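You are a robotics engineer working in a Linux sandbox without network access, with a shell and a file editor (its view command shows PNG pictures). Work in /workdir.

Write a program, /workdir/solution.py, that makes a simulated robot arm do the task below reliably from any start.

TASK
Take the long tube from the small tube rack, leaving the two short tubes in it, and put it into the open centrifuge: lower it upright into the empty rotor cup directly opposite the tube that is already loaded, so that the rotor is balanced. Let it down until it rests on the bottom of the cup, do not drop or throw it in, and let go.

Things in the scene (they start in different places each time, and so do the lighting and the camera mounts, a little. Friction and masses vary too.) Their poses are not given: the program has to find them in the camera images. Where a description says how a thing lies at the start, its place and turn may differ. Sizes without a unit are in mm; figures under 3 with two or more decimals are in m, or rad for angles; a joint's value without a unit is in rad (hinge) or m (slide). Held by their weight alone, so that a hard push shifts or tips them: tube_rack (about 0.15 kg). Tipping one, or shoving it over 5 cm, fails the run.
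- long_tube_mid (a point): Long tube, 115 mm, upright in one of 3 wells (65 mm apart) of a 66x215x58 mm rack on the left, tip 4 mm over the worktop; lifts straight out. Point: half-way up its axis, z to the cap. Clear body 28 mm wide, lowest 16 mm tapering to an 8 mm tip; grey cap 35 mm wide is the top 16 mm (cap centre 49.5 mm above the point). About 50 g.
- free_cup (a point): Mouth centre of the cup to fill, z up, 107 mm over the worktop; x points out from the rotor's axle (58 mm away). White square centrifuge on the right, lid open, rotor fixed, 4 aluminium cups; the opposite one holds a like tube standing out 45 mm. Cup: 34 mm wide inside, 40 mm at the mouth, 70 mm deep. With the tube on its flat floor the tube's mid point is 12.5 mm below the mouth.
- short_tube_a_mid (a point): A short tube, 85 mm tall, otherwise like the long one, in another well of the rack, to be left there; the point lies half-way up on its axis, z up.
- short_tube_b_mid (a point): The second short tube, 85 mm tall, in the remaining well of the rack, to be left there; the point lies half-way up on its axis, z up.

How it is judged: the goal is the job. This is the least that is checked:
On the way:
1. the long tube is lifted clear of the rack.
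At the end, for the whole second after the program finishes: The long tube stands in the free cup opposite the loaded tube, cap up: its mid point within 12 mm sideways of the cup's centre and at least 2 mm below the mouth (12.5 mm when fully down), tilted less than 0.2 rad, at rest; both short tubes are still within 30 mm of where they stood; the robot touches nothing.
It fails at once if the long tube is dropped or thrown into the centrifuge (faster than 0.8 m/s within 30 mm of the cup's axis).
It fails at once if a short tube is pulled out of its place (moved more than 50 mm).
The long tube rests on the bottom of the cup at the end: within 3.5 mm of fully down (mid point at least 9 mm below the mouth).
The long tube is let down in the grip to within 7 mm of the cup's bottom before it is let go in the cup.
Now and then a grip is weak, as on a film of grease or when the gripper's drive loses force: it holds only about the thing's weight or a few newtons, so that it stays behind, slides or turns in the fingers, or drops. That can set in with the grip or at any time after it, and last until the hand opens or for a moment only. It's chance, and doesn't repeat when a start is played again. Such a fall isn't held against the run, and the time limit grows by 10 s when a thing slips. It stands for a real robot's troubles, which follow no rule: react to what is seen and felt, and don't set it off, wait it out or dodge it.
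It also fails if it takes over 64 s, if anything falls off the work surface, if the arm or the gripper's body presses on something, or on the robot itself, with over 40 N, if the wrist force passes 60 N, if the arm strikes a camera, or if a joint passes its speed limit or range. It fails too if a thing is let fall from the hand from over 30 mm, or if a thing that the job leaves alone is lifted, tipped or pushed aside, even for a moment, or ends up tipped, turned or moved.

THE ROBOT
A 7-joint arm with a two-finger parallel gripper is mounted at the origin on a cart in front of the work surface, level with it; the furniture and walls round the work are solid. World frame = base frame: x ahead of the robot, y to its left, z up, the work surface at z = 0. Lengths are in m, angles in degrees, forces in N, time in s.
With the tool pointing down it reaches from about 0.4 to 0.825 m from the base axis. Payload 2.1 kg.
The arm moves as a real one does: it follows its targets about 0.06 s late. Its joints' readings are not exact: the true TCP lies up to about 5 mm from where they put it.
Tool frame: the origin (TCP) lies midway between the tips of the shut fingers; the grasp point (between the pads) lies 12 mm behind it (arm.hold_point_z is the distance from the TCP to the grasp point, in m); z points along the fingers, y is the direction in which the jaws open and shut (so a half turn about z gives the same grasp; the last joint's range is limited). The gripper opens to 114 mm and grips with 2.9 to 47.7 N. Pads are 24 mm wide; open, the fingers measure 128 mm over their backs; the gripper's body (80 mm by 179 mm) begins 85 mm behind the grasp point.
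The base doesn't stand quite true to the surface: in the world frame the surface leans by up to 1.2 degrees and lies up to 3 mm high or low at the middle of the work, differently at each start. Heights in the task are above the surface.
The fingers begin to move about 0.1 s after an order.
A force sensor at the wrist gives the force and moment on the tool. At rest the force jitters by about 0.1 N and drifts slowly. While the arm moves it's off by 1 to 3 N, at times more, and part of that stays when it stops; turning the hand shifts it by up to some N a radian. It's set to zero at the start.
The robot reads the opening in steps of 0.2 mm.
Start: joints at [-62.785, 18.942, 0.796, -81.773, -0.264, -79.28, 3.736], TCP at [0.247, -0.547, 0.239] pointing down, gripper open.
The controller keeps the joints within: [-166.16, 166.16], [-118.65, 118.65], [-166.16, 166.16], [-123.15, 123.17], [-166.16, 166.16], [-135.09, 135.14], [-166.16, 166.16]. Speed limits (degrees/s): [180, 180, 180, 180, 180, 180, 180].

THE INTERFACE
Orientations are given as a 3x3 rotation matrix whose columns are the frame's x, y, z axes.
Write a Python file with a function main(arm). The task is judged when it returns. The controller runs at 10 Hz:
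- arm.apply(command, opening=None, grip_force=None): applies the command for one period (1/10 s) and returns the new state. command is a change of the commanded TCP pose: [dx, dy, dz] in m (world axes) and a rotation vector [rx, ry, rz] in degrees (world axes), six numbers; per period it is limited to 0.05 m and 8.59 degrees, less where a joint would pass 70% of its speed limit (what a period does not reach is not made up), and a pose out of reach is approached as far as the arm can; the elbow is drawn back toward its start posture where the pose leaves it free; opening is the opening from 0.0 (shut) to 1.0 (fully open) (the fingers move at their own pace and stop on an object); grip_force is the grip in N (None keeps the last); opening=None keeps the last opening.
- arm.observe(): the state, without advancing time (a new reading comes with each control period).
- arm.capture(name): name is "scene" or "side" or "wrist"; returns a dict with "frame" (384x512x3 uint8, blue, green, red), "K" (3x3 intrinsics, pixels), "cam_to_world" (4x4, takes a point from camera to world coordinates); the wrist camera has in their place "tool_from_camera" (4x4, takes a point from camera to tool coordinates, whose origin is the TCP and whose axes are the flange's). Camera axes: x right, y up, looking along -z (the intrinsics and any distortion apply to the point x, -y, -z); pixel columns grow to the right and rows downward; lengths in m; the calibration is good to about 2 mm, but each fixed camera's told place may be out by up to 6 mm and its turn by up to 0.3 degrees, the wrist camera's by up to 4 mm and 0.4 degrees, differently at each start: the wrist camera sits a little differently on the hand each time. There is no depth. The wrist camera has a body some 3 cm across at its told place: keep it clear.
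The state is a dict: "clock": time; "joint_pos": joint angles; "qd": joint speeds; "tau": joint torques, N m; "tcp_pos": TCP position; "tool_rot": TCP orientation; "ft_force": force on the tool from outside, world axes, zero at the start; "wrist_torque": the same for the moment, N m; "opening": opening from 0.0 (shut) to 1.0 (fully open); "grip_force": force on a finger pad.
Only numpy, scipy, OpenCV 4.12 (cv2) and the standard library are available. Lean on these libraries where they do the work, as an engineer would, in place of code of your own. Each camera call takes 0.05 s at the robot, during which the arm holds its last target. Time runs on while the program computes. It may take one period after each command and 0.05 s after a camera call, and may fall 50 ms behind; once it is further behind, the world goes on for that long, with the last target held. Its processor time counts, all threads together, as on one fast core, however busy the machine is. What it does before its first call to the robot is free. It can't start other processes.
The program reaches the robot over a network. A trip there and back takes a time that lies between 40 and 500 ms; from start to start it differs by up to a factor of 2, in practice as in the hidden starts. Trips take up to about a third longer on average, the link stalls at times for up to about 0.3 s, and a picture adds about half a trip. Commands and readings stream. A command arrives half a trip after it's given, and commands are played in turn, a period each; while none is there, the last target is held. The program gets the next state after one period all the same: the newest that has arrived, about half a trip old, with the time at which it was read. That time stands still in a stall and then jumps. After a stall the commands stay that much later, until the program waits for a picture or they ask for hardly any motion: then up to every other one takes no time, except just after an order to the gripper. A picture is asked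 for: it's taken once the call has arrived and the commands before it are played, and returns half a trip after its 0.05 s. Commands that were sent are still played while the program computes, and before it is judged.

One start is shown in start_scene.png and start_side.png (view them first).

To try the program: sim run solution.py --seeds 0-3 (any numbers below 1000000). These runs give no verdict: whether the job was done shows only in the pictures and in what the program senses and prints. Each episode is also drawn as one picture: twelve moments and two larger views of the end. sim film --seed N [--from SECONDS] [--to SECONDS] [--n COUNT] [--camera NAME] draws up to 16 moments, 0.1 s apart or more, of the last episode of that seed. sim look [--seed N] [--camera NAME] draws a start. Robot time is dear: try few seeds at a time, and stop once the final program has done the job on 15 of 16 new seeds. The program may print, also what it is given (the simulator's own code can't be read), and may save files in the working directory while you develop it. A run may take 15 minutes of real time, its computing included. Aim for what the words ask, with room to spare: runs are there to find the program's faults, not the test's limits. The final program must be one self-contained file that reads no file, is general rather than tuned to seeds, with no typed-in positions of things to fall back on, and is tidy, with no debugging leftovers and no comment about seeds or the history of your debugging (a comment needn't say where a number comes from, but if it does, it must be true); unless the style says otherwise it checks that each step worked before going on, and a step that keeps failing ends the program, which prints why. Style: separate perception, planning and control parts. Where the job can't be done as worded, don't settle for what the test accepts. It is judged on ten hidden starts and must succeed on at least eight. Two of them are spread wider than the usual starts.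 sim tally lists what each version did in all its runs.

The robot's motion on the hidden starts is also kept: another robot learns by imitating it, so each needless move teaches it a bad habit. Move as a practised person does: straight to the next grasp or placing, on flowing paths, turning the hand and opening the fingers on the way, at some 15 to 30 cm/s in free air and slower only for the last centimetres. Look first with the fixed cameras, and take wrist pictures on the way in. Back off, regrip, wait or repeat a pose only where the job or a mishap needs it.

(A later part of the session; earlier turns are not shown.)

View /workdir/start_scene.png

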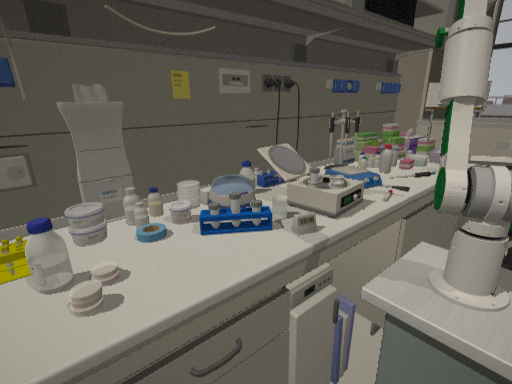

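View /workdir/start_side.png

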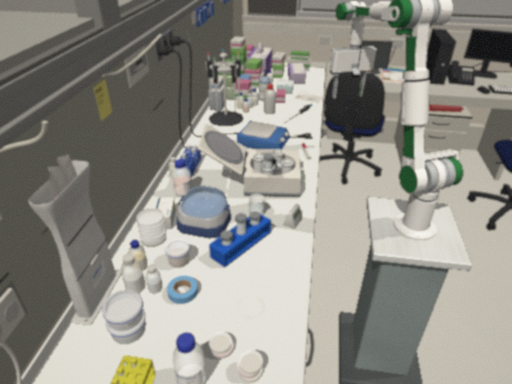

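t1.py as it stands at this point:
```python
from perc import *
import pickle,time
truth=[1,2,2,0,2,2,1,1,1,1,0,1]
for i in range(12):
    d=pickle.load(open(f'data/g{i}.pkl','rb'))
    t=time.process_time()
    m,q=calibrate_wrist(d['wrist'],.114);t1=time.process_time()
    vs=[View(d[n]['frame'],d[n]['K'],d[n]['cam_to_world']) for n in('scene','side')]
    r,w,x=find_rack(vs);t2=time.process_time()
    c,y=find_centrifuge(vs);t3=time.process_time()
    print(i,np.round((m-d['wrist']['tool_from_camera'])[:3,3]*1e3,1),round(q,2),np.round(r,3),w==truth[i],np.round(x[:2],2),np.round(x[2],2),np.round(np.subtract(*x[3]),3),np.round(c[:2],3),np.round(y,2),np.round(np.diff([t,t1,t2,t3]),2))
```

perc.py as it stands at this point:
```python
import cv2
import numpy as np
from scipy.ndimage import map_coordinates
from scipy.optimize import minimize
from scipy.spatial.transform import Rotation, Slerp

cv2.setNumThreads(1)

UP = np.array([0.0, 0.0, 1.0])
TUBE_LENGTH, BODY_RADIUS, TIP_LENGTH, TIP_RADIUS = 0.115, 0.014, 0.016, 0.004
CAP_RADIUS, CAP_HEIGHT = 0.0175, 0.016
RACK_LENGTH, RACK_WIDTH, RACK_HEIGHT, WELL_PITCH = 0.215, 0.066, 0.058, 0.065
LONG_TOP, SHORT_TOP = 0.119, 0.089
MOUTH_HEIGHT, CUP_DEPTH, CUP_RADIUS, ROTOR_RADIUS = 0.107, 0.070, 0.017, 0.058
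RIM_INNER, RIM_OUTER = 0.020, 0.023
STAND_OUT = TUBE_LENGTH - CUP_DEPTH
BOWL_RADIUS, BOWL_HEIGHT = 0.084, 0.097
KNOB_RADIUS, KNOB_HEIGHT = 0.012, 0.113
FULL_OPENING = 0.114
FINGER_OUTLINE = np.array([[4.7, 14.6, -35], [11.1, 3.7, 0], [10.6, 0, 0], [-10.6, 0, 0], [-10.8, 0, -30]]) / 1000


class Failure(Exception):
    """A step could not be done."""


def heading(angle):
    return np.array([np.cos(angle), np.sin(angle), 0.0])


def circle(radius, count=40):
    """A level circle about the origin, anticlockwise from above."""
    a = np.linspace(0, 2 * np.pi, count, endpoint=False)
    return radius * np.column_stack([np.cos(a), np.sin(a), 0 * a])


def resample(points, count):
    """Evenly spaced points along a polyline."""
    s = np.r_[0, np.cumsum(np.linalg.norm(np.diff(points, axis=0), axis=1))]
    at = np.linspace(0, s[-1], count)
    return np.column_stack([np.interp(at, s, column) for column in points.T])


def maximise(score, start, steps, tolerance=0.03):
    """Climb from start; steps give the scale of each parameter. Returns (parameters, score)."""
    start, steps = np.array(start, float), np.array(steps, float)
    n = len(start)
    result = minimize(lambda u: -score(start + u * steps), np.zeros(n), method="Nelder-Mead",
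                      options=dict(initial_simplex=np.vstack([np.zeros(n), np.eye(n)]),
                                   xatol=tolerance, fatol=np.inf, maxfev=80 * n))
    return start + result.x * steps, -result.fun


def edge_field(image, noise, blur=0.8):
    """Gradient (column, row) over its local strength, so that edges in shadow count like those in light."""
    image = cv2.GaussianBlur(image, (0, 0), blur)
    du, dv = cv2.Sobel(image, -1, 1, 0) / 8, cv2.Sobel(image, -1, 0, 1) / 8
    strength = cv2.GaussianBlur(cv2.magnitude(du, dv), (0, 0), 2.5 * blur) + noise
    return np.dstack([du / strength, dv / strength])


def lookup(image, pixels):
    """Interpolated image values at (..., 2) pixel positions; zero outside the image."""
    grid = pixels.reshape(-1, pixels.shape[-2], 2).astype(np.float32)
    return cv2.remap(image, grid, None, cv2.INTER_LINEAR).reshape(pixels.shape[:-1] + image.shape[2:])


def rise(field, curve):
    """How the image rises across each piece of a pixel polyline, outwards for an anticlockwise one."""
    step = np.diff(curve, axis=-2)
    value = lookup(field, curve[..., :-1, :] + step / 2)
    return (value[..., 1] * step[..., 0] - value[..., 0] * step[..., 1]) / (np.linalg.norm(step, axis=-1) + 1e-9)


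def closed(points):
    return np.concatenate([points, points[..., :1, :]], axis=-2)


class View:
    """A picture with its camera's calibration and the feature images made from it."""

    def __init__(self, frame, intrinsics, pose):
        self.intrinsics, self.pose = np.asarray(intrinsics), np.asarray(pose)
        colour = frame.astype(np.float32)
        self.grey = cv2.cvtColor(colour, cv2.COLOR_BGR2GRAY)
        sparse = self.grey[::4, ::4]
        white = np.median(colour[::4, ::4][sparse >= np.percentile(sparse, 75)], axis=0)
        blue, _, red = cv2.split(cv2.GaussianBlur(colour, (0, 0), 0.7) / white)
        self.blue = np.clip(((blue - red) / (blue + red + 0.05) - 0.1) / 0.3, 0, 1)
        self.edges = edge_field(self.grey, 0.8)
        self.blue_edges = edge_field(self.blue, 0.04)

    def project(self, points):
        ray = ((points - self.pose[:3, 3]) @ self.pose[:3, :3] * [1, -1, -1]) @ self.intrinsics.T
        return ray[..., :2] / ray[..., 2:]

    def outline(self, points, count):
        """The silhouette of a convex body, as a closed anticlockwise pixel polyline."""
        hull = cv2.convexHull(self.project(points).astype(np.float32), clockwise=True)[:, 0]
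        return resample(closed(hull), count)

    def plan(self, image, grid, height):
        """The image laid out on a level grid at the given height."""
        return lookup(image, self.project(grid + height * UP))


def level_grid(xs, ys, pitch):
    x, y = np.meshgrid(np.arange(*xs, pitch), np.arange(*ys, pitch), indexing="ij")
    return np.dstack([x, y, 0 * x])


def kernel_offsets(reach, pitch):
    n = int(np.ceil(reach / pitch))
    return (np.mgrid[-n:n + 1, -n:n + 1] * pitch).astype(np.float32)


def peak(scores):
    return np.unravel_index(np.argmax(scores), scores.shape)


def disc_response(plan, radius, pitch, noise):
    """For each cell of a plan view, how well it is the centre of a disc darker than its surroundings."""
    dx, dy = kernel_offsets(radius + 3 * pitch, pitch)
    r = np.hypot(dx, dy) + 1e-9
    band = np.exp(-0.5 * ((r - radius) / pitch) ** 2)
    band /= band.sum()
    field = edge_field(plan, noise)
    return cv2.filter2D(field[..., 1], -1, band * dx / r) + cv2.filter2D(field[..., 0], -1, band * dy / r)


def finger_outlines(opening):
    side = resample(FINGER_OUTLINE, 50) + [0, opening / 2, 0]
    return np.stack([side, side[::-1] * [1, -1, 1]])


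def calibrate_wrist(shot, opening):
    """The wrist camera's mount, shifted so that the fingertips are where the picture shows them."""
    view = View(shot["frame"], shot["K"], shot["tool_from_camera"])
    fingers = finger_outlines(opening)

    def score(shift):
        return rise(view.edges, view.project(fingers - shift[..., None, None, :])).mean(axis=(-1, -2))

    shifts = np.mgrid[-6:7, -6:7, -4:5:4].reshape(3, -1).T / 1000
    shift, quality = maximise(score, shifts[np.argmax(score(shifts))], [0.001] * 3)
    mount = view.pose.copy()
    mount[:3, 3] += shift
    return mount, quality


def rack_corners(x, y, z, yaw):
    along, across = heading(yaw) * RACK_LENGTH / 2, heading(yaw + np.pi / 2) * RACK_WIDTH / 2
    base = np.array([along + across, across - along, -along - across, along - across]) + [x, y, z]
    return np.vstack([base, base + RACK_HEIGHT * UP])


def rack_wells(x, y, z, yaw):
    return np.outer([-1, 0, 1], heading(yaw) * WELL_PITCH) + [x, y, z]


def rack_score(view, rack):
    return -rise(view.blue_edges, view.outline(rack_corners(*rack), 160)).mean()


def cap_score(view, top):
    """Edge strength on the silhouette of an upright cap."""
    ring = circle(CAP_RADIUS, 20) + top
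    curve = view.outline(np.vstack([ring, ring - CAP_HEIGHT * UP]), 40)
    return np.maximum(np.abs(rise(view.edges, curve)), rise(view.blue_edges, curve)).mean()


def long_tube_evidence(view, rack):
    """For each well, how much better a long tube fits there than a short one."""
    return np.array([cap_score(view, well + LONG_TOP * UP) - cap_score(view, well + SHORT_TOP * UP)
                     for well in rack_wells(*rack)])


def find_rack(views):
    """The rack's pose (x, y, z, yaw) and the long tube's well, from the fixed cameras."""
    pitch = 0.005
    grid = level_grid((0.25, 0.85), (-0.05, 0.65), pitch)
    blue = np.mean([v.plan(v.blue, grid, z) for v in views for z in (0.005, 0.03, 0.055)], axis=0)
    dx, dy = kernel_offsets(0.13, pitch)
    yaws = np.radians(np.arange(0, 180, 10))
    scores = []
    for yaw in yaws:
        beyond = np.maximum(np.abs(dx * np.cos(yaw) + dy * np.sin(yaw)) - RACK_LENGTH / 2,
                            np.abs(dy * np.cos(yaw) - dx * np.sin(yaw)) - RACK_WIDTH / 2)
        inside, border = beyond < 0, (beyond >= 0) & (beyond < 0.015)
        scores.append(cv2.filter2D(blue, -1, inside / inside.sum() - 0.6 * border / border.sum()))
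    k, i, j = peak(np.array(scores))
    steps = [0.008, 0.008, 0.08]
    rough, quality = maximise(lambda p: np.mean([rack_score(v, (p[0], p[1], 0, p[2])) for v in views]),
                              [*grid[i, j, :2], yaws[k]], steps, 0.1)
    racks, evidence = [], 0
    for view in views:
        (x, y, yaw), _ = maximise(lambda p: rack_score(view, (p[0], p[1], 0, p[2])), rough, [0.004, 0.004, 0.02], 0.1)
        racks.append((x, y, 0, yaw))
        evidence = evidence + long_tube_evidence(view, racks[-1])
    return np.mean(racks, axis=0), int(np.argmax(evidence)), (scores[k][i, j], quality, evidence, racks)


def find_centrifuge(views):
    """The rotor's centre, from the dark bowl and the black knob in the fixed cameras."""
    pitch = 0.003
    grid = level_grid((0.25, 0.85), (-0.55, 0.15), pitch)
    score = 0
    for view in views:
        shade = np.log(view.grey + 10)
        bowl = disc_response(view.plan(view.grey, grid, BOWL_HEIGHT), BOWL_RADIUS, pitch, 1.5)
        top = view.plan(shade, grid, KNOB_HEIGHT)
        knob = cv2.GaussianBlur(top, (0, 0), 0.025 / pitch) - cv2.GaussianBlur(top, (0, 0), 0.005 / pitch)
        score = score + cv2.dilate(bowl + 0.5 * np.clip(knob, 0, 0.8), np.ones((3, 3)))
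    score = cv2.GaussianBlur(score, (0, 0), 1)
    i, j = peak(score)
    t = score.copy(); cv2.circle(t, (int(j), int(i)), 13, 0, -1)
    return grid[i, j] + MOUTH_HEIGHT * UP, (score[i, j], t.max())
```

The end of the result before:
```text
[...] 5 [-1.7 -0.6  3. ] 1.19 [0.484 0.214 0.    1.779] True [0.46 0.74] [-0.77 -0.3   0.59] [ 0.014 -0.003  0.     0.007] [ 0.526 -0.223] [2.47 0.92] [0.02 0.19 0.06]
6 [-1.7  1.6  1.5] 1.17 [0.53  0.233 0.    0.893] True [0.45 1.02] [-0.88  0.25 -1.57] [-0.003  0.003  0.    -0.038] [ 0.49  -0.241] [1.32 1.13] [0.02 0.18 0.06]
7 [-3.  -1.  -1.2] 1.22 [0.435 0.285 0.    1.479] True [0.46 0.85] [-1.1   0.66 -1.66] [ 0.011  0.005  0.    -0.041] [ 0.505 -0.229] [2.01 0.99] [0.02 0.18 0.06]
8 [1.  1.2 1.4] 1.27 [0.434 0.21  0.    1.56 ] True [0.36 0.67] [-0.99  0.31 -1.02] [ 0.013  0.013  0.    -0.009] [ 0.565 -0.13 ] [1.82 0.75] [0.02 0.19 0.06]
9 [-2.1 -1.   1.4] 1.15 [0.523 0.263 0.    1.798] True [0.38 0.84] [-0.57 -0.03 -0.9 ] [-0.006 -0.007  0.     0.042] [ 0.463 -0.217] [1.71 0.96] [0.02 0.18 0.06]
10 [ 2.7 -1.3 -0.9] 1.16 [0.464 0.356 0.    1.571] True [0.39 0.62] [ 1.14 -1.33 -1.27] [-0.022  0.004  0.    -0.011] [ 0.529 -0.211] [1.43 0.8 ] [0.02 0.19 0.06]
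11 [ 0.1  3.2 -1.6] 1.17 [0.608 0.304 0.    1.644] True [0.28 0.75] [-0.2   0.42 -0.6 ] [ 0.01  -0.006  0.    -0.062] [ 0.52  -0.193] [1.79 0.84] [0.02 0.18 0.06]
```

```bash
cd /workdir; cat >> perc.py <<'E'


def fit_rack(view, rack):
    """The top of the long tube's cap, from a wrist picture and the rack's rough pose."""
    shifts = level_grid((-0.024, 0.025), (-0.024, 0.025), 0.004).reshape(-1, 3)
    rack = max((np.add(rack, (*s, 0)) for s in shifts), key=lambda r: rack_score(view, r))
    rack, _ = maximise(lambda r: rack_score(view, r), rack, [0.003, 0.003, 0.004, 0.03])
    rack, quality = maximise(lambda r: rack_score(view, r), rack, [0.001, 0.001, 0.002, 0.01])
    evidence = long_tube_evidence(view, rack)
    top = rack_wells(*rack)[np.argmax(evidence)] + LONG_TOP * UP
    xy, q = maximise(lambda p: cap_score(view, np.r_[p, top[2]]), top[:2], [0.001] * 2)
    return rack, quality, evidence, top, xy, q


def rotor_cups(x, y, z, angle):
    return np.array([heading(angle + k * np.pi / 2) for k in range(4)]) * ROTOR_RADIUS + [x, y, z]


def ring_rise(view, centres, radius):
    return rise(view.edges, view.project(np.asarray(centres)[..., None, :] + closed(circle(radius))))


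def rim_score(view, mouths):
    """How well a light ring, the rim of a cup, shows round each mouth."""
    return (ring_rise(view, mouths, RIM_INNER) - ring_rise(view, mouths, RIM_OUTER)).mean(axis=-1) / 2


def fit_rotor(view, guess):
    pitch, reach = 0.0015, 0.06
    span = reach + ROTOR_RADIUS + RIM_OUTER + 0.005
    grid = level_grid((-span, span), (-span, span), pitch) + [*guess[:2], 0]
    plan = view.plan(view.grey, grid, MOUTH_HEIGHT)
    rims = disc_response(plan, RIM_INNER - pitch / 2, pitch, 0.8) - disc_response(plan, RIM_OUTER + pitch / 2, pitch, 0.8)
    rims = cv2.dilate(rims, np.ones((3, 3)))
    knob = cv2.dilate(disc_response(view.plan(view.grey, grid, KNOB_HEIGHT), KNOB_RADIUS, pitch, 0.8), np.ones((3, 3)))
    angles = np.radians(np.arange(0, 90, 2))
    scores = np.array([knob + sum(np.roll(rims, -np.rint(cup[:2] / pitch).astype(int), (0, 1))
                                  for cup in rotor_cups(0, 0, 0, angle)) for angle in angles])
    scores *= np.linalg.norm(grid[..., :2] - guess[:2], axis=-1) < reach
    k, i, j = peak(scores)
    rotor = [*grid[i, j, :2], MOUTH_HEIGHT, angles[k]]
    for steps in ([0.0015, 0.0015, 0.004, 0.02], [0.0005, 0.0005, 0.002, 0.01]):
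        rotor, quality = maximise(lambda r: rim_score(view, rotor_cups(*r)).mean(), rotor, steps)
    cups = rotor_cups(*rotor)
    caps = [maximise(lambda p: cap_score(view, cup + [*p, STAND_OUT]), [0, 0], [0.001] * 2, 0.3) for cup in cups]
    top = np.abs(ring_rise(view, cups + STAND_OUT * UP, CAP_RADIUS-.0005)).mean(axis=-1)
    floor = np.abs(ring_rise(view, cups - CUP_DEPTH * UP, CUP_RADIUS)).mean(axis=-1)
    return rotor, quality, rim_score(view, cups), np.array([c[1] for c in caps]), top, floor
E
cat > t2.py <<'E'
from perc import *
import pickle,time
np.set_printoptions(linewidth=220,suppress=True)
def wv(c,m):
    T=np.eye(4);T[:3,:3]=c['s0']['tool_rot'];T[:3,3]=c['s0']['tcp_pos'];return View(c['frame'],c['K'],T@m)
tiles=[]
def draw(im,v,P,col):
    cv2.polylines(im,[((v.project(P)+.5)*2*16-8).astype(np.int32)],True,col,1,cv2.LINE_AA,4)
for i,g in enumerate((2,1,0,11,10)):
    d=pickle.load(open(f'data/s{i}.pkl','rb'));w=pickle.load(open(f'data/g{g}.pkl','rb'))['wrist']
    m,q=calibrate_wrist(w,.114)
    vs=[View(d[n]['frame'],d[n]['K'],d[n]['cam_to_world']) for n in('scene','side')]
    r,w,x=find_rack(vs);c,y=find_centrifuge(vs)
    print('---',g,np.round(r,3),w,np.round(c,3))
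    row=[]
    for k in (0,1,2):
        t=time.process_time();v=wv(d['w'][k],m);o=fit_rotor(v,c)
        print(np.round(o[0],4),*[np.round(a,2) for a in o[1:]],round(time.process_time()-t,2))
        if k==1:
            im=cv2.resize(d['w'][k]['frame'],None,fx=2,fy=2,interpolation=cv2.INTER_CUBIC)
            for cup in rotor_cups(*o[0]):
                draw(im,v,cup+circle(RIM_OUTER),(0,0,255))
            draw(im,v,rotor_cups(*o[0])[np.argmax(o[3])]+STAND_OUT*UP+circle(CAP_RADIUS),(0,255,0))
            draw(im,v,o[0][:3]+(BOWL_HEIGHT-.107)*UP+circle(BOWL_RADIUS),(0,255,0))
            draw(im,v,o[0][:3]+(KNOB_HEIGHT-.107)*UP+circle(KNOB_RADIUS),(0,255,0))
            row.append(im[:420,280:700])
    for k in (3,4):
        t=time.process_time();v=wv(d['w'][k],m);o=fit_rack(v,r)
        print(np.round(o[0],4),round(o[1],2),np.round(o[2],2),np.round(o[3],4),np.round(o[4],4),round(o[5],2),round(time.process_time()-t,2))
    im=cv2.resize(d['w'][k]['frame'],None,fx=2,fy=2,interpolation=cv2.INTER_CUBIC)
    draw(im,v,rack_corners(*o[0])[4:],(0,0,255));draw(im,v,np.r_[o[4],o[3][2]]+circle(CAP_RADIUS),(0,255,0))
    row.append(im[:640,280:700]);tiles.append(np.vstack(row))
cv2.imwrite('o.png',np.hstack(tiles))
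E
python3 t2.py
```

View /workdir/o.png

```text
--- 2 [0.519 0.212 0.    1.829] 2 [ 0.577 -0.19   0.107]
[ 0.5839 -0.2115  0.1045  1.4101] 0.77 [0.54 0.4  0.96 1.15] [0.53 1.43 1.   0.65] [0.26 1.03 0.36 0.27] [0.72 0.29 0.81 0.48] 0.21
[ 0.5852 -0.2106  0.1032  1.4086] 1.13 [1.2  0.83 1.28 1.21] [0.92 1.01 0.95 1.06] [0.61 0.9  0.74 0.57] [1.05 0.63 1.   0.82] 0.15
[ 0.5825 -0.2085  0.0993  1.4148] 1.12 [1.22 0.77 1.2  1.28] [1.08 0.96 0.96 0.88] [0.41 1.05 0.54 0.33] [0.87 0.48 0.99 0.64] 0.16
[0.5235 0.2109 0.0002 1.8384] 1.2 [-0.64 -0.89  0.84] [0.5064 0.2736 0.1192] [0.5073 0.274 ] 1.45 0.07
[ 0.5235  0.209  -0.0025  1.8391] 1.38 [-0.42 -0.53  0.59] [0.5063 0.2717 0.1165] [0.5069 0.2728] 1.41 0.07
--- 1 [0.418 0.331 0.    1.637] 2 [ 0.496 -0.097  0.107]
[ 0.4894 -0.1435  0.1009  0.856 ] 0.94 [0.9  1.23 1.06 0.59] [0.56 1.21 0.54 1.04] [0.42 0.18 0.42 1.23] [0.41 0.59 0.98 0.37] 0.19
[ 0.4902 -0.1418  0.1014  0.859 ] 0.95 [1.32 1.26 0.64 0.56] [1.1  1.33 0.76 1.23] [0.65 0.71 0.46 0.92] [0.99 1.11 0.94 0.46] 0.14
[ 0.4917 -0.1415  0.0979  0.8637] 0.93 [1.39 0.9  1.08 0.34] [1.15 1.12 0.46 0.64] [0.66 0.71 0.34 0.5 ] [1.14 1.04 0.81 0.4 ] 0.15
[ 0.421   0.3215 -0.0035  1.6449] 1.28 [-0.47 -0.52  0.03] [0.4162 0.3863 0.1155] [0.4162 0.3897] 1.45 0.08
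[ 0.4223  0.3212 -0.0056  1.6444] 1.39 [-0.51 -0.07 -0.02] [0.4175 0.386  0.1134] [0.417 0.39 ] 1.32 0.09
--- 0 [0.576 0.199 0.    0.881] 1 [ 0.454 -0.115  0.107]
[ 0.4664 -0.1407  0.1064  1.0269] 0.85 [0.48 1.21 0.59 1.13] [0.4  1.13 1.17 0.76] [0.24 0.2  1.17 0.36] [0.4  0.55 0.49 0.63] 0.15
[ 0.4683 -0.1395  0.1043  1.0271] 0.86 [0.67 0.98 0.47 1.3 ] [0.74 0.84 1.14 1.05] [0.6  0.57 0.85 0.43] [0.97 0.94 0.42 0.91] 0.14
[ 0.4683 -0.1391  0.1006  1.0307] 0.82 [0.59 0.82 0.62 1.26] [0.62 0.74 1.07 1.3 ] [0.37 0.6  0.87 0.26] [0.82 1.05 0.52 0.77] 0.14
[ 0.5765  0.2006 -0.0045  0.8747] 1.2 [-0.3   0.2  -0.02] [0.5765 0.2006 0.1145] [0.5783 0.2027] 1.16 0.07
[0.58   0.2005 0.0025 0.8769] 1.19 [-0.84  0.52 -0.74] [0.58   0.2005 0.1215] [0.58   0.1999] 1.35 0.07
--- 11 [0.608 0.304 0.    1.644] 1 [ 0.52  -0.193  0.107]
[ 0.5323 -0.22    0.105   0.2714] 0.79 [0.79 0.64 0.66 1.05] [0.57 1.32 0.66 0.89] [0.38 0.97 0.46 0.38] [0.66 0.36 0.83 0.96] 0.15
[ 0.5299 -0.2161  0.1027  0.2726] 1.1 [1.33 0.64 1.19 1.23] [0.94 1.01 1.19 1.04] [0.66 0.87 0.7  0.6 ] [1.   0.76 1.03 0.86] 0.14
[ 0.5342 -0.218   0.0999  0.2752] 1.08 [1.36 0.77 1.33 0.84] [1.23 0.95 1.32 0.34] [0.37 0.97 0.65 0.21] [0.87 0.67 1.1  0.82] 0.15
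[0.6047 0.3023 0.0006 1.6422] 1.42 [-0.93  0.75 -1.16] [0.6047 0.3023 0.1196] [0.6053 0.3014] 1.39 0.07
[ 0.6071  0.2889 -0.0041  1.6404] 1.12 [-0.05 -0.04  0.59] [0.6026 0.3538 0.1149] [0.6041 0.3528] 1.03 0.07
--- 10 [0.464 0.356 0.    1.571] 0 [ 0.529 -0.211  0.107]
[ 0.5499 -0.2428  0.1033  1.482 ] 0.92 [0.79 0.62 1.18 1.09] [0.65 1.27 1.21 0.75] [0.49 1.13 0.46 0.55] [0.51 0.31 0.93 0.48] 0.18
[ 0.5511 -0.2429  0.1043  1.4798] 1.12 [1.3  0.57 1.27 1.33] [1.21 1.15 1.22 1.14] [0.78 0.88 0.68 0.74] [1.06 0.43 1.06 1.13] 0.15
[ 0.5527 -0.2419  0.1003  1.4842] 1.18 [1.38 0.62 1.34 1.39] [1.2  1.27 1.06 1.19] [0.52 0.95 0.49 0.45] [1.12 0.57 1.21 1.13] 0.15
[ 0.4696  0.3485 -0.0038  1.5502] 1.4 [ 0.55 -0.74 -0.95] [0.4682 0.2835 0.1152] [0.4683 0.2852] 1.41 0.07
[ 0.4737  0.3467 -0.0051  1.5468] 1.48 [ 0.02 -0.68 -0.77] [0.4721 0.2817 0.1139] [0.4722 0.2847] 1.32 0.07
```

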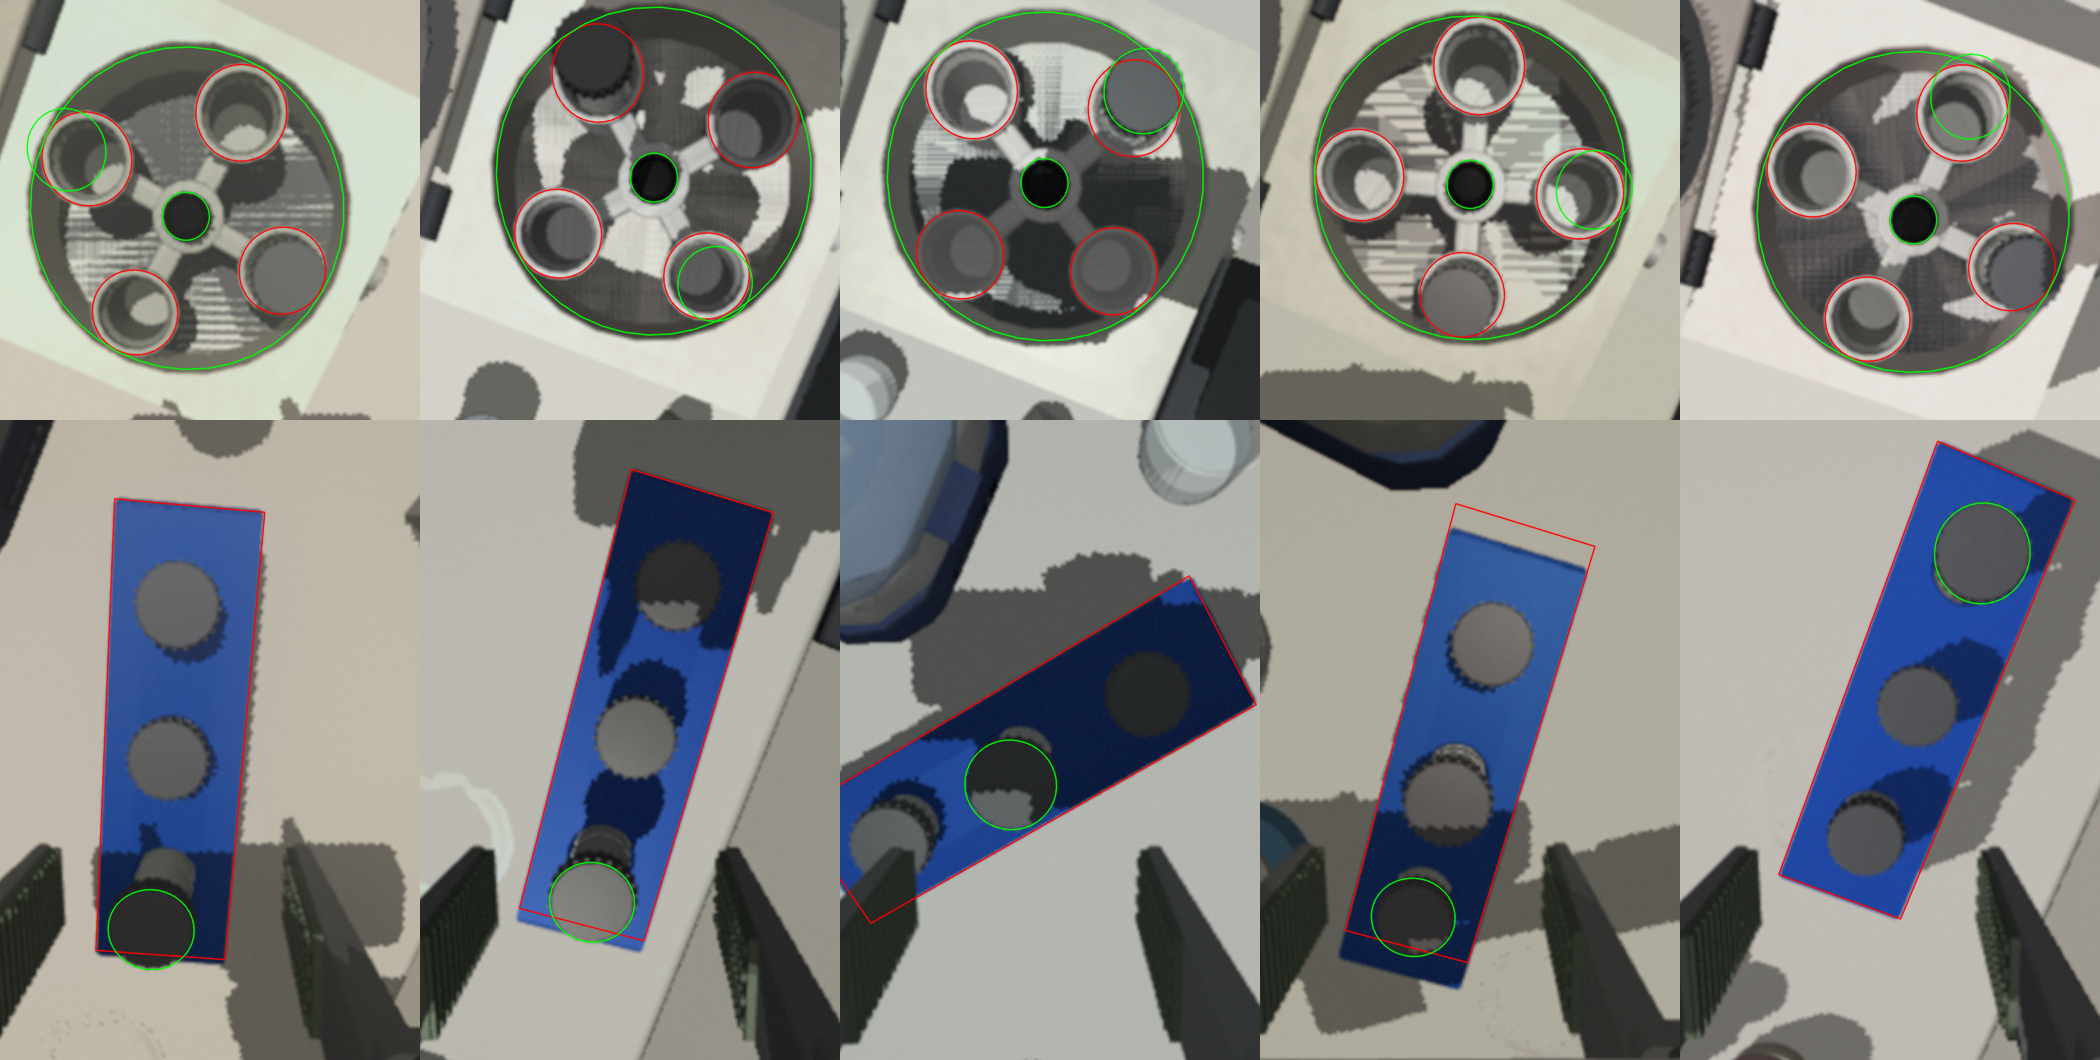

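```bash
cd /workdir; cat > t3.py <<'E'
from perc import *
import pickle
np.set_printoptions(linewidth=220,suppress=True)
# straightness: gripper body edge and bench edge
for g in (0,1,3,5,8):
    f=cv2.cvtColor(pickle.load(open(f'data/g{g}.pkl','rb'))['wrist']['frame'],6).astype(np.float32)
    f=cv2.GaussianBlur(f,(0,0),1.2);d=np.abs(np.gradient(f,axis=0))[296:345]
    r=d.argmax(0);print(g,[int(r[u]+296) for u in range(5,512,25)])
for i,k in ((4,3),(4,4),(4,1),(1,4),(1,3),(2,1)):
    f=cv2.cvtColor(pickle.load(open(f'data/s{i}.pkl','rb'))['w'][k]['frame'],6)
    ls=cv2.createLineSegmentDetector().detect(f[:315])[0][:,0]
    L=np.hypot(ls[:,0]-ls[:,2],ls[:,1]-ls[:,3])
    g=cv2.GaussianBlur(f.astype(np.float32),(0,0),1)
    for l in ls[np.argsort(-L)[:4]]:
        a,b=l[:2],l[2:];t=(b-a)/np.linalg.norm(b-a);n=np.array([-t[1],t[0]])
        s=np.linspace(0,1,80);P=a+s[:,None]*(b-a);o=np.arange(-3,3.01,.1)
        v=map_coordinates(g,(P[:,None]+o[:,None]*n)[...,::-1].transpose(2,0,1),order=3)
        e=o[np.abs(np.gradient(v,axis=1)).argmax(1)]
        ln=np.linalg.norm(b-a);x=(s-.5)*ln/330
        c=np.polyfit(x,e/330,2);r0=((a+b)/2-[253,186])@n/330
        print(i,k,round(ln),'r0',round(r0,2),'k1',round(c[0]/r0,3),'res',round(np.std(e-330*np.polyval(c,x)),2))
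E
python3 t3.py
```

```text
0 [329, 329, 329, 311, 322, 296, 328, 328, 323, 328, 328, 328, 327, 327, 327, 327, 327, 327, 305, 305, 305]
1 [325, 325, 325, 325, 325, 326, 325, 326, 326, 326, 326, 326, 326, 326, 326, 327, 327, 298, 306, 306, 306]
3 [320, 320, 320, 307, 320, 320, 319, 319, 312, 319, 319, 319, 319, 319, 319, 319, 319, 319, 299, 299, 299]
5 [326, 326, 326, 310, 321, 325, 325, 325, 321, 325, 325, 325, 323, 324, 324, 324, 324, 324, 303, 303, 303]
8 [321, 321, 321, 321, 321, 322, 321, 322, 318, 322, 322, 322, 322, 322, 322, 323, 323, 298, 302, 303, 303]
4 3 234 r0 0.18 k1 -0.181 res 0.61
4 3 138 r0 -0.16 k1 0.342 res 0.49
4 3 130 r0 -0.12 k1 -0.029 res 0.11
4 3 106 r0 -0.35 k1 -0.17 res 0.46
4 4 229 r0 -0.14 k1 -0.008 res 0.04
4 4 152 r0 -0.06 k1 0.168 res 0.21
4 4 145 r0 0.26 k1 -0.139 res 0.49
4 4 118 r0 0.27 k1 0.048 res 0.35
4 1 165 r0 0.35 k1 -0.185 res 0.38
4 1 157 r0 0.2 k1 0.042 res 0.21
4 1 144 r0 0.06 k1 -0.015 res 0.08
4 1 130 r0 0.54 k1 0.046 res 0.36
1 4 226 r0 -0.06 k1 0.094 res 0.2
1 4 135 r0 -0.15 k1 -0.02 res 0.06
1 4 117 r0 -0.16 k1 0.103 res 0.2
1 4 109 r0 -0.08 k1 -0.015 res 0.14
1 3 274 r0 0.06 k1 -0.333 res 0.55
1 3 181 r0 -0.07 k1 0.263 res 0.42
1 3 152 r0 -0.47 k1 0.067 res 0.3
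1 3 115 r0 -0.19 k1 0.392 res 0.46
2 1 143 r0 -0.45 k1 -0.297 res 0.88
2 1 128 r0 -0.53 k1 0.017 res 0.09
2 1 125 r0 -0.5 k1 -0.057 res 0.34
2 1 115 r0 -0.04 k1 -0.35 res 0.28
```

```bash
cd /workdir; cat > t4.py <<'E'
from perc import *
import perc,pickle
np.set_printoptions(linewidth=220,suppress=True)
def wv(c,m):
    T=np.eye(4);T[:3,:3]=c['s0']['tool_rot'];T[:3,3]=c['s0']['tcp_pos'];return View(c['frame'],c['K'],T@m)
V=[]
for i,g in enumerate((2,1,0,11,10)):
    d=pickle.load(open(f'data/s{i}.pkl','rb'));w=pickle.load(open(f'data/g{g}.pkl','rb'))['wrist']
    m,q=calibrate_wrist(w,.114)
    vs=[View(d[n]['frame'],d[n]['K'],d[n]['cam_to_world']) for n in('scene','side')]
    c,y=find_centrifuge(vs)
    for k in (0,1,2):
        v=wv(d['w'][k],m);V.append((v,fit_rotor(v,c)[0]))
for name,r,z,sg in (('bowl',.088,-.02,1),('knob',.012,0,1),('in',.02,0,1),('out',.023,0,-1),('floor',.017,-.07,-1)):
    f=lambda p:sg*np.mean([ring_rise(v,(o[:3] if name in('bowl','knob') else rotor_cups(*o)[:,:])+p[1]*UP,p[0]).mean() for v,o in V])
    print(name,maximise(f,[r,z],[.001,.005]))
E
python3 t4.py
```

```text
bowl (array([ 0.08833002, -0.01664228]), np.float64(1.377670301314789))
knob (array([ 0.01293988, -0.00755661]), np.float64(1.5729663276555965))
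in (array([ 0.01999221, -0.00016415]), np.float64(1.0795298638144546))
out (array([ 0.02350382, -0.00043244]), np.float64(0.9492755640111904))
floor (array([ 0.0153056 , -0.06354468]), np.float64(0.4522199550104469))
```

```bash
cd /workdir; python3 - <<'E'
s=open('perc.py').read()
s=s.replace("0.020, 0.023\n","0.020, 0.0235\n").replace("0.084, 0.097","0.088, 0.090").replace("0.012, 0.113","0.013, 0.101")
s=s[:s.index("def fit_rack")]+'''def fit_rack(view, rack):
    """The top of the long tube's cap, from a wrist picture and the rack's rough pose."""
    def scan(rack, direction, score):
        return max((rack + np.r_[d * direction, 0] for d in np.arange(-0.026, 0.027, 0.002)), key=score)

    def outline_score(rack):
        return rack_score(view, rack)

    def full_score(rack):
        wells = rack_wells(*rack)
        caps = [cap_score(view, well + (LONG_TOP if k == long_well else SHORT_TOP) * UP) for k, well in enumerate(wells)]
        return outline_score(rack) + 0.3 * np.mean(caps)

    rack = scan(np.array(rack), heading(rack[3] + np.pi / 2), outline_score)
    rack, _ = maximise(outline_score, rack, [0.003, 0.003, 0.004, 0.03], 0.1)
    rack = scan(rack, heading(rack[3]), outline_score)
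    rack, quality = maximise(outline_score, rack, [0.001, 0.001, 0.003, 0.01])
    evidence = long_tube_evidence(view, rack)
    top = rack_wells(*rack)[np.argmax(evidence)] + LONG_TOP * UP
    xy, q = maximise(lambda p: cap_score(view, np.r_[p, top[2]]), top[:2], [0.001] * 2)
    return rack, quality, evidence, top, xy, q


'''+s[s.index("def rotor_cups"):]
s=s[:s.index("    caps = [maximise")]+'''    leans = level_grid((-0.002, 0.0021), (-0.002, 0.0021), 0.001).reshape(-1, 1, 3)
    top = np.abs(ring_rise(view, cups + STAND_OUT * UP + leans, CAP_RADIUS)).mean(axis=-1).max(axis=0)
    floor = np.abs(ring_rise(view, cups - CUP_DEPTH * UP, CUP_RADIUS)).mean(axis=-1)
    evidence = top - floor - 0.5 * rim_score(view, cups)
    return rotor, quality, evidence, cups[(np.argmax(evidence) + 2) % 4]
'''
# unbiased blue edges
s=s.replace('''        self.blue = np.clip(((blue - red) / (blue + red + 0.05) - 0.1) / 0.3, 0, 1)
''','''        tint = (blue - red) / (blue + red + 0.05)
        self.blue = np.clip((tint - 0.1) / 0.3, 0, 1)
''').replace("edge_field(self.blue, 0.04)","edge_field(np.maximum(tint, 0.05), 0.015)")
open('perc.py','w').write(s)
E
python3 t1.py; sed -i 's/^        print(np.round(o\[0\],4),\*.*/        print(np.round(o[0],4),*[np.round(a,2) for a in o[1:]])/; s/np.argmax(o\[3\])/np.argmax(o[2])/' t2.py; python3 t2.py
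cat > ctl.py <<'E'


PERIOD = 0.1
GRIP_DEPTH = 0.026


def hand_down(yaw):
    return Rotation.from_matrix(np.column_stack([heading(yaw), heading(yaw - np.pi / 2), -UP]))


def trajectory(position, rotation, legs, ease=5):
    """Poses, one per period, through legs of (position, rotation, speed), with ends and corners eased."""
    points = np.array([position] + [leg[0] for leg in legs])
    rotations = Rotation.concatenate([rotation] + [leg[1] for leg in legs])
    travel = np.linalg.norm(np.diff(points, axis=0), axis=1) / [leg[2] for leg in legs]
    turning = (rotations[1:] * rotations[:-1].inv()).magnitude() / 0.9
    times = np.r_[0, np.cumsum(np.maximum(travel, turning) + 1e-6)]
    ticks = np.linspace(0, times[-1], int(np.ceil(times[-1] / PERIOD)) + 1)
    turns = (Slerp(times, rotations)(ticks) * rotation.inv()).as_rotvec()
    raw = np.column_stack([np.interp(ticks, times, column) for column in points.T] + [turns])
    window = np.hanning(ease + 2)[1:-1]
    steps = np.column_stack([np.convolve(column, window / window.sum()) for column in np.diff(raw, axis=0).T])
    poses = raw[0] + np.cumsum(steps, axis=0)
    return [(pose[:3], Rotation.from_rotvec(pose[3:]) * rotation) for pose in poses]


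class Robot:
    def __init__(self, arm):
        self.arm = arm
        shot = arm.capture("wrist")
        self.mount, _ = calibrate_wrist(shot, arm.observe()["opening"] * FULL_OPENING)
        self.state = arm.observe()
        self.position = np.array(self.state["tcp_pos"])
        self.rotation = Rotation.from_matrix(self.state["tool_rot"])

    @property
    def gap(self):
        return self.state["opening"] * FULL_OPENING

    def step(self, position, rotation, gap=None, grip=None):
        command = np.r_[position - self.position, (rotation * self.rotation.inv()).as_rotvec(degrees=True)]
        self.state = self.arm.apply(command, None if gap is None else gap / FULL_OPENING, grip)
        self.position, self.rotation = position, rotation

    def hold(self, periods=1, gap=None, grip=None):
        for _ in range(periods):
            self.step(self.position, self.rotation, gap, grip)

    def move(self, legs, gap=None, stop=None, ease=5):
        for pose in trajectory(self.position, self.rotation, legs, ease):
            self.step(*pose, gap)
            if stop and stop():
                return False
        return True

    def look_fixed(self):
        shots = [self.arm.capture(name) for name in ("scene", "side")]
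        return [View(shot["frame"], shot["K"], shot["cam_to_world"]) for shot in shots]

    def look(self):
        self.hold()
        shot = self.arm.capture("wrist")
        self.state = self.arm.observe()
        tool = np.eye(4)
        tool[:3, :3], tool[:3, 3] = self.state["tool_rot"], self.state["tcp_pos"]
        return View(shot["frame"], shot["K"], tool @ self.mount)


def main(arm):
    np.set_printoptions(precision=4, suppress=True, linewidth=200)
    robot = Robot(arm)
    views = robot.look_fixed()
    rack, well, x = find_rack(views)
    rotor, y = find_centrifuge(views)
    print(rack, well, x[:3], rotor, y)
    now = robot.rotation.apply([1, 0, 0]); now = np.arctan2(now[1], now[0])
    off = (rack[3] - now + np.pi / 2) % np.pi - np.pi / 2
    yaw = now + off - np.clip(off, -0.6, 0.6)
    hand = hand_down(yaw)
    top = rack_wells(*rack)[well] + LONG_TOP * UP
    goal = top + 0.075 * UP + 0.02 * heading(yaw)
    mid = (robot.position + goal) / 2
    mid[:2] *= max(1, 0.45 / np.linalg.norm(mid[:2])); mid[2] = 0.24
    robot.move([(mid, hand_down((now + yaw) / 2), 0.28), (goal, hand, 0.28)], gap=0.062, ease=8)
    o = fit_rack(robot.look(), rack); print(o)
    top = np.r_[o[4], o[3][2]]
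    grasp = top - GRIP_DEPTH * UP
    robot.move([(top + 0.025 * UP, hand, 0.18), (grasp, hand, 0.1)])
    robot.hold(1, 0.0, 12)
    for _ in range(20):
        robot.hold()
        if robot.state["grip_force"] > 8: break
    print('gap', robot.gap)
    view_at = rotor + 0.165 * UP - 0.05 * heading(yaw)
    robot.move([(grasp + 0.03 * UP, hand, 0.12), (grasp + 0.16 * UP, hand, 0.22), (view_at, hand, 0.28)], ease=6)
    o = fit_rotor(robot.look(), rotor); print(o, robot.gap)
    if robot.gap < 0.03: return
    seat = o[3] + (STAND_OUT - GRIP_DEPTH) * UP
    base = robot.state["ft_force"]
    ok = robot.move([(seat + 0.135 * UP, hand, 0.2), (seat + 0.08 * UP, hand, 0.14), (seat + 0.02 * UP, hand, 0.07), (seat + 0.004 * UP, hand, 0.035)],
                    stop=lambda: np.linalg.norm(robot.state["ft_force"] - base) > 6)
    for _ in range(20 * ok):
        robot.step(robot.position - 0.0006 * UP, hand)
        if robot.state["ft_force"][2] - base[2] > 2.5: break
    print(ok, robot.position - seat, robot.state['tcp_pos'] - seat)
    robot.hold(4)
    robot.hold(5, 0.06)
    robot.move([(seat + 0.09 * UP, hand, 0.18)])
    robot.look()
E
cat > harness.py <<'E'

_main = main
class _Rec:
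    def __init__(s, arm): s.a = arm; s.log = []; s.pics = []; s.hold_point_z = arm.hold_point_z; s.cmd = np.zeros(3)
    def apply(s, c, opening=None, grip_force=None):
        st = s.a.apply(c, opening, grip_force); s.cmd = s.cmd + c[:3]; s.log.append((np.array(c), opening, grip_force, st)); return st
    def observe(s): return s.a.observe()
    def capture(s, n):
        c = s.a.capture(n); s.pics.append(dict(c, name=n, s0=s.a.observe(), i=len(s.log))); return c
def main(arm):
    import pickle, zlib
    r = _Rec(arm)
    try: _main(r)
    finally:
        key = zlib.crc32([p for p in r.pics if p['name'] == 'scene'][0]['cam_to_world'].round(5).tobytes()) % 100000
        name = f'data/r_TAG_{key}.pkl'; print('saved', name)
        pickle.dump(dict(log=r.log, pics=r.pics), open(name, 'wb'))
E
cat perc.py ctl.py > v1.py; sed 's/TAG/a/' harness.py >> v1.py
```

```text
0 [ 0.2 -0.5  1.9] 1.31 [0.576 0.199 0.    0.864] True [0.43 0.83] [-0.58  0.95 -1.01] [ 0.004 -0.012  0.    -0.067] [ 0.46 -0.13] [2.33 0.85] [0.05 0.28 0.09]
1 [ 2.5 -0.6 -0. ] 1.21 [0.419 0.33  0.    1.644] True [0.42 0.77] [-1.59 -0.97  0.97] [-0.012 -0.     0.    -0.014] [ 0.469 -0.112] [1.35 0.86] [0.04 0.28 0.09]
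2 [-0.5  3.4  1.1] 1.2 [0.519 0.211 0.    1.832] True [0.47 1.03] [-0.92 -0.6   0.05] [0.    0.006 0.    0.041] [ 0.58  -0.202] [2.31 0.88] [0.03 0.28 0.09]
3 [-2.2  0.6  2.6] 1.2 [0.398 0.257 0.    1.6  ] True [0.49 1.  ] [ 0.29 -0.96 -1.22] [0.    0.008 0.    0.004] [ 0.52  -0.223] [2.27 0.83] [0.03 0.26 0.09]
4 [-2.9  0.6 -2.6] 1.22 [0.512 0.358 0.    1.471] True [0.42 0.98] [-1.44 -1.13  0.67] [ 0.004  0.001  0.    -0.017] [ 0.511 -0.181] [2.3  0.96] [0.03 0.26 0.09]
5 [-1.7 -0.6  3. ] 1.19 [0.484 0.213 0.    1.776] True [0.46 0.73] [-0.64 -0.26  0.46] [ 0.014 -0.001  0.     0.01 ] [ 0.532 -0.238] [2.41 0.82] [0.03 0.26 0.09]
6 [-1.7  1.6  1.5] 1.17 [0.529 0.233 0.    0.89 ] True [0.45 0.98] [-0.94  0.23 -1.5 ] [-0.004  0.004  0.    -0.032] [ 0.487 -0.25 ] [1.73 0.9 ] [0.03 0.25 0.09]
7 [-3.  -1.  -1.2] 1.22 [0.435 0.284 0.    1.484] True [0.46 0.85] [-0.99  0.59 -1.61] [ 0.012  0.005  0.    -0.034] [ 0.514 -0.247] [2.36 0.9 ] [0.03 0.25 0.09]
8 [1.  1.2 1.4] 1.27 [0.434 0.21  0.    1.56 ] True [0.36 0.68] [-1.    0.38 -1.12] [ 0.012  0.012  0.    -0.011] [ 0.571 -0.145] [1.83 0.7 ] [0.03 0.26 0.09]
9 [-2.1 -1.   1.4] 1.15 [0.524 0.264 0.    1.81 ] True [0.38 0.84] [-0.72 -0.02 -1.2 ] [-0.005 -0.011  0.     0.031] [ 0.472 -0.235] [2.19 0.92] [0.03 0.26 0.09]
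10 [ 2.7 -1.3 -0.9] 1.16 [0.465 0.355 0.    1.571] True [0.39 0.66] [ 1.09 -1.28 -1.24] [-0.02   0.003  0.     0.005] [ 0.556 -0.238] [1.81 0.78] [0.03 0.26 0.09]
11 [ 0.1  3.2 -1.6] 1.17 [0.607 0.305 0.    1.637] True [0.28 0.78] [-0.35  0.58 -0.75] [ 0.009 -0.008  0.    -0.061] [ 0.529 -0.211] [1.93 0.88] [0.03 0.25 0.09]
--- 2 [0.519 0.211 0.    1.832] 2 [ 0.58  -0.202  0.107]
[ 0.584  -0.211   0.1035  1.4089] 0.81 [-0.69  0.66 -0.9  -0.65] [ 0.64 -0.22  0.1 ]
[ 0.5853 -0.2106  0.1025  1.4087] 1.19 [-0.87 -0.11 -0.94 -0.81] [ 0.64 -0.22  0.1 ]
[ 0.5825 -0.2084  0.0987  1.4143] 1.16 [-0.97  0.13 -0.87 -0.89] [ 0.64 -0.22  0.1 ]
[ 0.5236  0.2111 -0.0009  1.8359] 1.12 [-0.47 -0.8   0.78] [0.5065 0.2738 0.1181] [0.5072 0.2746] 1.44 0.05
[ 0.5234  0.2092 -0.0022  1.8398] 1.27 [-0.5  -0.53  0.62] [0.5061 0.2719 0.1168] [0.507  0.2727] 1.34 0.05
--- 1 [0.419 0.33  0.    1.644] 2 [ 0.469 -0.112  0.107]
[ 0.4896 -0.143   0.0995  0.858 ] 1.03 [-0.39 -1.   -1.05  0.48] [ 0.45 -0.11  0.1 ]
[ 0.4901 -0.1419  0.1006  0.8582] 0.98 [-0.73 -0.83 -0.66  0.22] [ 0.45 -0.1   0.1 ]
[ 0.4917 -0.1415  0.0973  0.8643] 0.94 [-1.09 -0.72 -0.89  0.15] [ 0.45 -0.1   0.1 ]
[ 0.421   0.3217 -0.0072  1.6463] 1.21 [-0.38 -0.25 -0.16] [0.4161 0.3865 0.1118] [0.4158 0.3919] 1.39 0.05
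[ 0.4223  0.3209 -0.0079  1.6441] 1.31 [-0.53  0.22 -0.02] [0.4223 0.3209 0.1111] [0.4231 0.3204] 1.02 0.07
--- 0 [0.576 0.199 0.    0.864] 1 [ 0.46  -0.13   0.107]
[ 0.4665 -0.1403  0.1055  1.0256] 0.92 [-0.3  -0.91  0.35 -0.68] [ 0.5  -0.09  0.11]
[ 0.4684 -0.1396  0.1036  1.0271] 0.9 [-0.64 -0.69  0.38 -0.95] [ 0.5  -0.09  0.1 ]
[ 0.4683 -0.1392  0.1003  1.0312] 0.79 [-0.56 -0.65  0.16 -1.07] [ 0.5  -0.09  0.1 ]
[ 0.5761  0.2013 -0.0082  0.8759] 1.14 [-0.23  0.11  0.01] [0.5761 0.2013 0.1108] [0.5782 0.2043] 1.15 0.05
[ 0.5778  0.1996 -0.0068  0.8751] 1.24 [-0.6   0.04 -0.11] [0.5778 0.1996 0.1122] [0.5799 0.202 ] 1.28 0.05
--- 11 [0.607 0.305 0.    1.637] 1 [ 0.529 -0.211  0.107]
[ 0.5323 -0.2196  0.104   0.2707] 0.83 [-0.49  0.31 -0.64 -0.98] [ 0.55 -0.28  0.1 ]
[ 0.53   -0.2161  0.1018  0.2729] 1.14 [-0.9  -0.13 -0.72 -0.84] [ 0.55 -0.27  0.1 ]
[ 0.5344 -0.218   0.0996  0.2752] 1.14 [-1.13 -0.03 -1.04 -0.91] [ 0.55 -0.27  0.1 ]
[ 0.6047  0.3027 -0.0013  1.6418] 1.33 [-0.79  0.67 -1.02] [0.6047 0.3027 0.1177] [0.6053 0.3026] 1.34 0.05
[ 0.6059  0.3059 -0.0067  1.6407] 1.31 [-0.03  0.19 -0.82] [0.6059 0.3059 0.1123] [0.6065 0.3048] 1.18 0.05
--- 10 [0.465 0.355 0.    1.571] 0 [ 0.556 -0.238  0.107]
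[ 0.5499 -0.2426  0.1025  1.4819] 1.01 [-0.41  0.57 -0.98 -0.47] [ 0.61 -0.25  0.1 ]
[ 0.551  -0.2429  0.1035  1.4784] 1.19 [-0.96  0.28 -0.99 -1.1 ] [ 0.61 -0.25  0.1 ]
[ 0.5527 -0.2419  0.0996  1.4832] 1.25 [-1.19  0.16 -1.33 -1.24] [ 0.61 -0.25  0.1 ]
[ 0.4696  0.3488 -0.0057  1.5493] 1.29 [ 0.48 -0.53 -0.85] [0.4682 0.2838 0.1133] [0.4683 0.2856] 1.33 0.05
[ 0.4734  0.3503 -0.0132  1.5461] 1.31 [ 0.5  -0.65 -0.73] [0.4718 0.2853 0.1058] [0.4712 0.2831] 1.26 0.06
```

```bash
cd /workdir; python3 - <<'E'
s=open('perc.py').read()
s=s.replace("edge_field(np.maximum(tint, 0.05), 0.015)","edge_field(blue - red, 0.008)")
s=s.replace('''    evidence = long_tube_evidence(view, rack)
    top =''','''    evidence = long_tube_evidence(view, rack)
    long_well = np.argmax(evidence)
    print('   ',np.round(rack,4))
    rack, _ = maximise(full_score, rack, [0.001, 0.001, 0.002, 0.01], 0.1)
    top =''').replace("0.3 * np.mean(caps)","np.mean(caps)")
open('perc.py','w').write(s)
E
python3 t1.py;python3 t2.py | grep -v "0.1 \]$"
```

```text
0 [ 0.2 -0.5  1.9] 1.31 [0.575 0.2   0.    0.879] True [0.43 0.95] [-0.75  1.16 -1.04] [ 0.003 -0.013  0.    -0.009] [ 0.46 -0.13] [2.33 0.85] [0.03 0.19 0.06]
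1 [ 2.5 -0.6 -0. ] 1.21 [0.418 0.331 0.    1.636] True [0.42 0.81] [-1.74 -1.09  0.82] [-0.013 -0.001  0.    -0.027] [ 0.469 -0.112] [1.35 0.86] [0.02 0.19 0.06]
2 [-0.5  3.4  1.1] 1.2 [0.519 0.212 0.    1.832] True [0.47 1.22] [-0.9  -0.68  0.18] [-0.     0.007  0.     0.024] [ 0.58  -0.202] [2.31 0.88] [0.02 0.18 0.06]
3 [-2.2  0.6  2.6] 1.2 [0.397 0.258 0.    1.593] True [0.49 1.15] [ 0.41 -1.08 -1.35] [-0.002  0.009  0.     0.003] [ 0.52  -0.223] [2.27 0.83] [0.02 0.18 0.06]
4 [-2.9  0.6 -2.6] 1.22 [0.512 0.358 0.    1.467] True [0.42 1.1 ] [-1.57 -1.21  0.65] [ 0.003 -0.     0.    -0.013] [ 0.511 -0.181] [2.3  0.96] [0.02 0.18 0.06]
5 [-1.7 -0.6  3. ] 1.19 [0.483 0.215 0.    1.778] True [0.46 0.86] [-0.72 -0.3   0.41] [ 0.013 -0.002  0.    -0.005] [ 0.532 -0.238] [2.41 0.82] [0.02 0.19 0.06]
6 [-1.7  1.6  1.5] 1.17 [0.528 0.235 0.    0.886] True [0.45 1.07] [-1.24  0.31 -1.55] [-0.006  0.003  0.    -0.008] [ 0.487 -0.25 ] [1.73 0.9 ] [0.02 0.18 0.06]
7 [-3.  -1.  -1.2] 1.22 [0.435 0.286 0.    1.475] True [0.46 0.94] [-1.24  0.62 -1.7 ] [ 0.01   0.003  0.    -0.046] [ 0.514 -0.247] [2.36 0.9 ] [0.02 0.19 0.06]
8 [1.  1.2 1.4] 1.27 [0.433 0.212 0.    1.55 ] True [0.36 0.83] [-0.98  0.47 -1.34] [ 0.01   0.012  0.    -0.018] [ 0.571 -0.145] [1.83 0.7 ] [0.02 0.19 0.06]
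9 [-2.1 -1.   1.4] 1.15 [0.523 0.265 0.    1.81 ] True [0.38 0.93] [-0.66  0.13 -1.38] [-0.007 -0.011  0.     0.012] [ 0.472 -0.235] [2.19 0.92] [0.02 0.18 0.06]
10 [ 2.7 -1.3 -0.9] 1.16 [0.478 0.353 0.    1.559] True [0.39 0.71] [ 1.18 -0.74 -0.78] [ 0.006 -0.004  0.    -0.   ] [ 0.556 -0.238] [1.81 0.78] [0.02 0.19 0.06]
11 [ 0.1  3.2 -1.6] 1.17 [0.606 0.306 0.    1.621] True [0.28 0.99] [-0.55  0.75 -1.06] [ 0.007 -0.011  0.    -0.061] [ 0.529 -0.211] [1.93 0.88] [0.02 0.18 0.06]
--- 2 [0.519 0.212 0.    1.832] 2 [ 0.58  -0.202  0.107]
    [0.5231 0.2105 0.0029 1.8349]
[0.5237 0.2107 0.0011 1.8351] 1.11 [-0.48 -0.86  0.71] [0.5067 0.2735 0.1201] [0.5072 0.2733] 1.44 0.12
    [ 0.5234  0.2093 -0.0002  1.8397]
[ 0.5237  0.2097 -0.0013  1.8382] 1.36 [-0.55 -0.62  0.7 ] [0.5065 0.2724 0.1177] [0.507  0.2724] 1.33 0.08
--- 1 [0.418 0.331 0.    1.636] 2 [ 0.469 -0.112  0.107]
    [0.4207 0.3225 0.0027 1.6454]
[0.4208 0.322  0.0012 1.6453] 1.27 [-0.59 -0.72  0.74] [0.4159 0.3868 0.1202] [0.416  0.3869] 1.44 0.09
    [0.4223 0.3235 0.0026 1.6449]
[0.4222 0.3231 0.     1.6453] 1.34 [-0.62 -0.66  0.31] [0.4174 0.3879 0.119 ] [0.4172 0.3878] 1.36 0.11
--- 0 [0.575 0.2   0.    0.879] 1 [ 0.46  -0.13   0.107]
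[ 0.4665 -0.1403  0.1055  1.0256] 0.92 [-0.3  -0.91  0.35 -0.68] [ 0.5  -0.09  0.11]
    [0.578  0.1997 0.0052 0.8808]
[0.5781 0.1993 0.0053 0.8807] 1.06 [-0.51  0.32 -0.05] [0.5781 0.1993 0.1243] [0.5779 0.1987] 1.1 0.09
    [ 0.5784  0.1998 -0.0023  0.8756]
[0.58   0.2006 0.0024 0.8762] 1.2 [-0.59  0.28 -0.12] [0.58   0.2006 0.1214] [0.58   0.2001] 1.33 0.1
--- 11 [0.606 0.306 0.    1.621] 1 [ 0.529 -0.211  0.107]
    [ 0.6045  0.305  -0.0019  1.6438]
[0.6047 0.3018 0.0016 1.6417] 1.37 [-0.81  0.57 -1.03] [0.6047 0.3018 0.1206] [0.6052 0.3018] 1.32 0.12
    [0.6063 0.3008 0.0022 1.6407]
[0.6063 0.3008 0.0011 1.6396] 1.42 [-0.71  0.25 -0.97] [0.6063 0.3008 0.1201] [0.6064 0.3005] 1.35 0.08
--- 10 [0.478 0.353 0.    1.559] 0 [ 0.556 -0.238  0.107]
    [ 0.4696  0.3489 -0.0042  1.5516]
[ 0.4696  0.3493 -0.0045  1.5525] 1.38 [ 0.53 -0.68 -1.04] [0.4684 0.2843 0.1145] [0.4683 0.2854] 1.4 0.09
    [ 0.4737  0.3469 -0.0053  1.5465]
[ 0.4737  0.3478 -0.0076  1.5463] 1.47 [ 0.16 -0.63 -0.82] [0.4721 0.2828 0.1114] [0.4718 0.2835] 1.32 0.1
```

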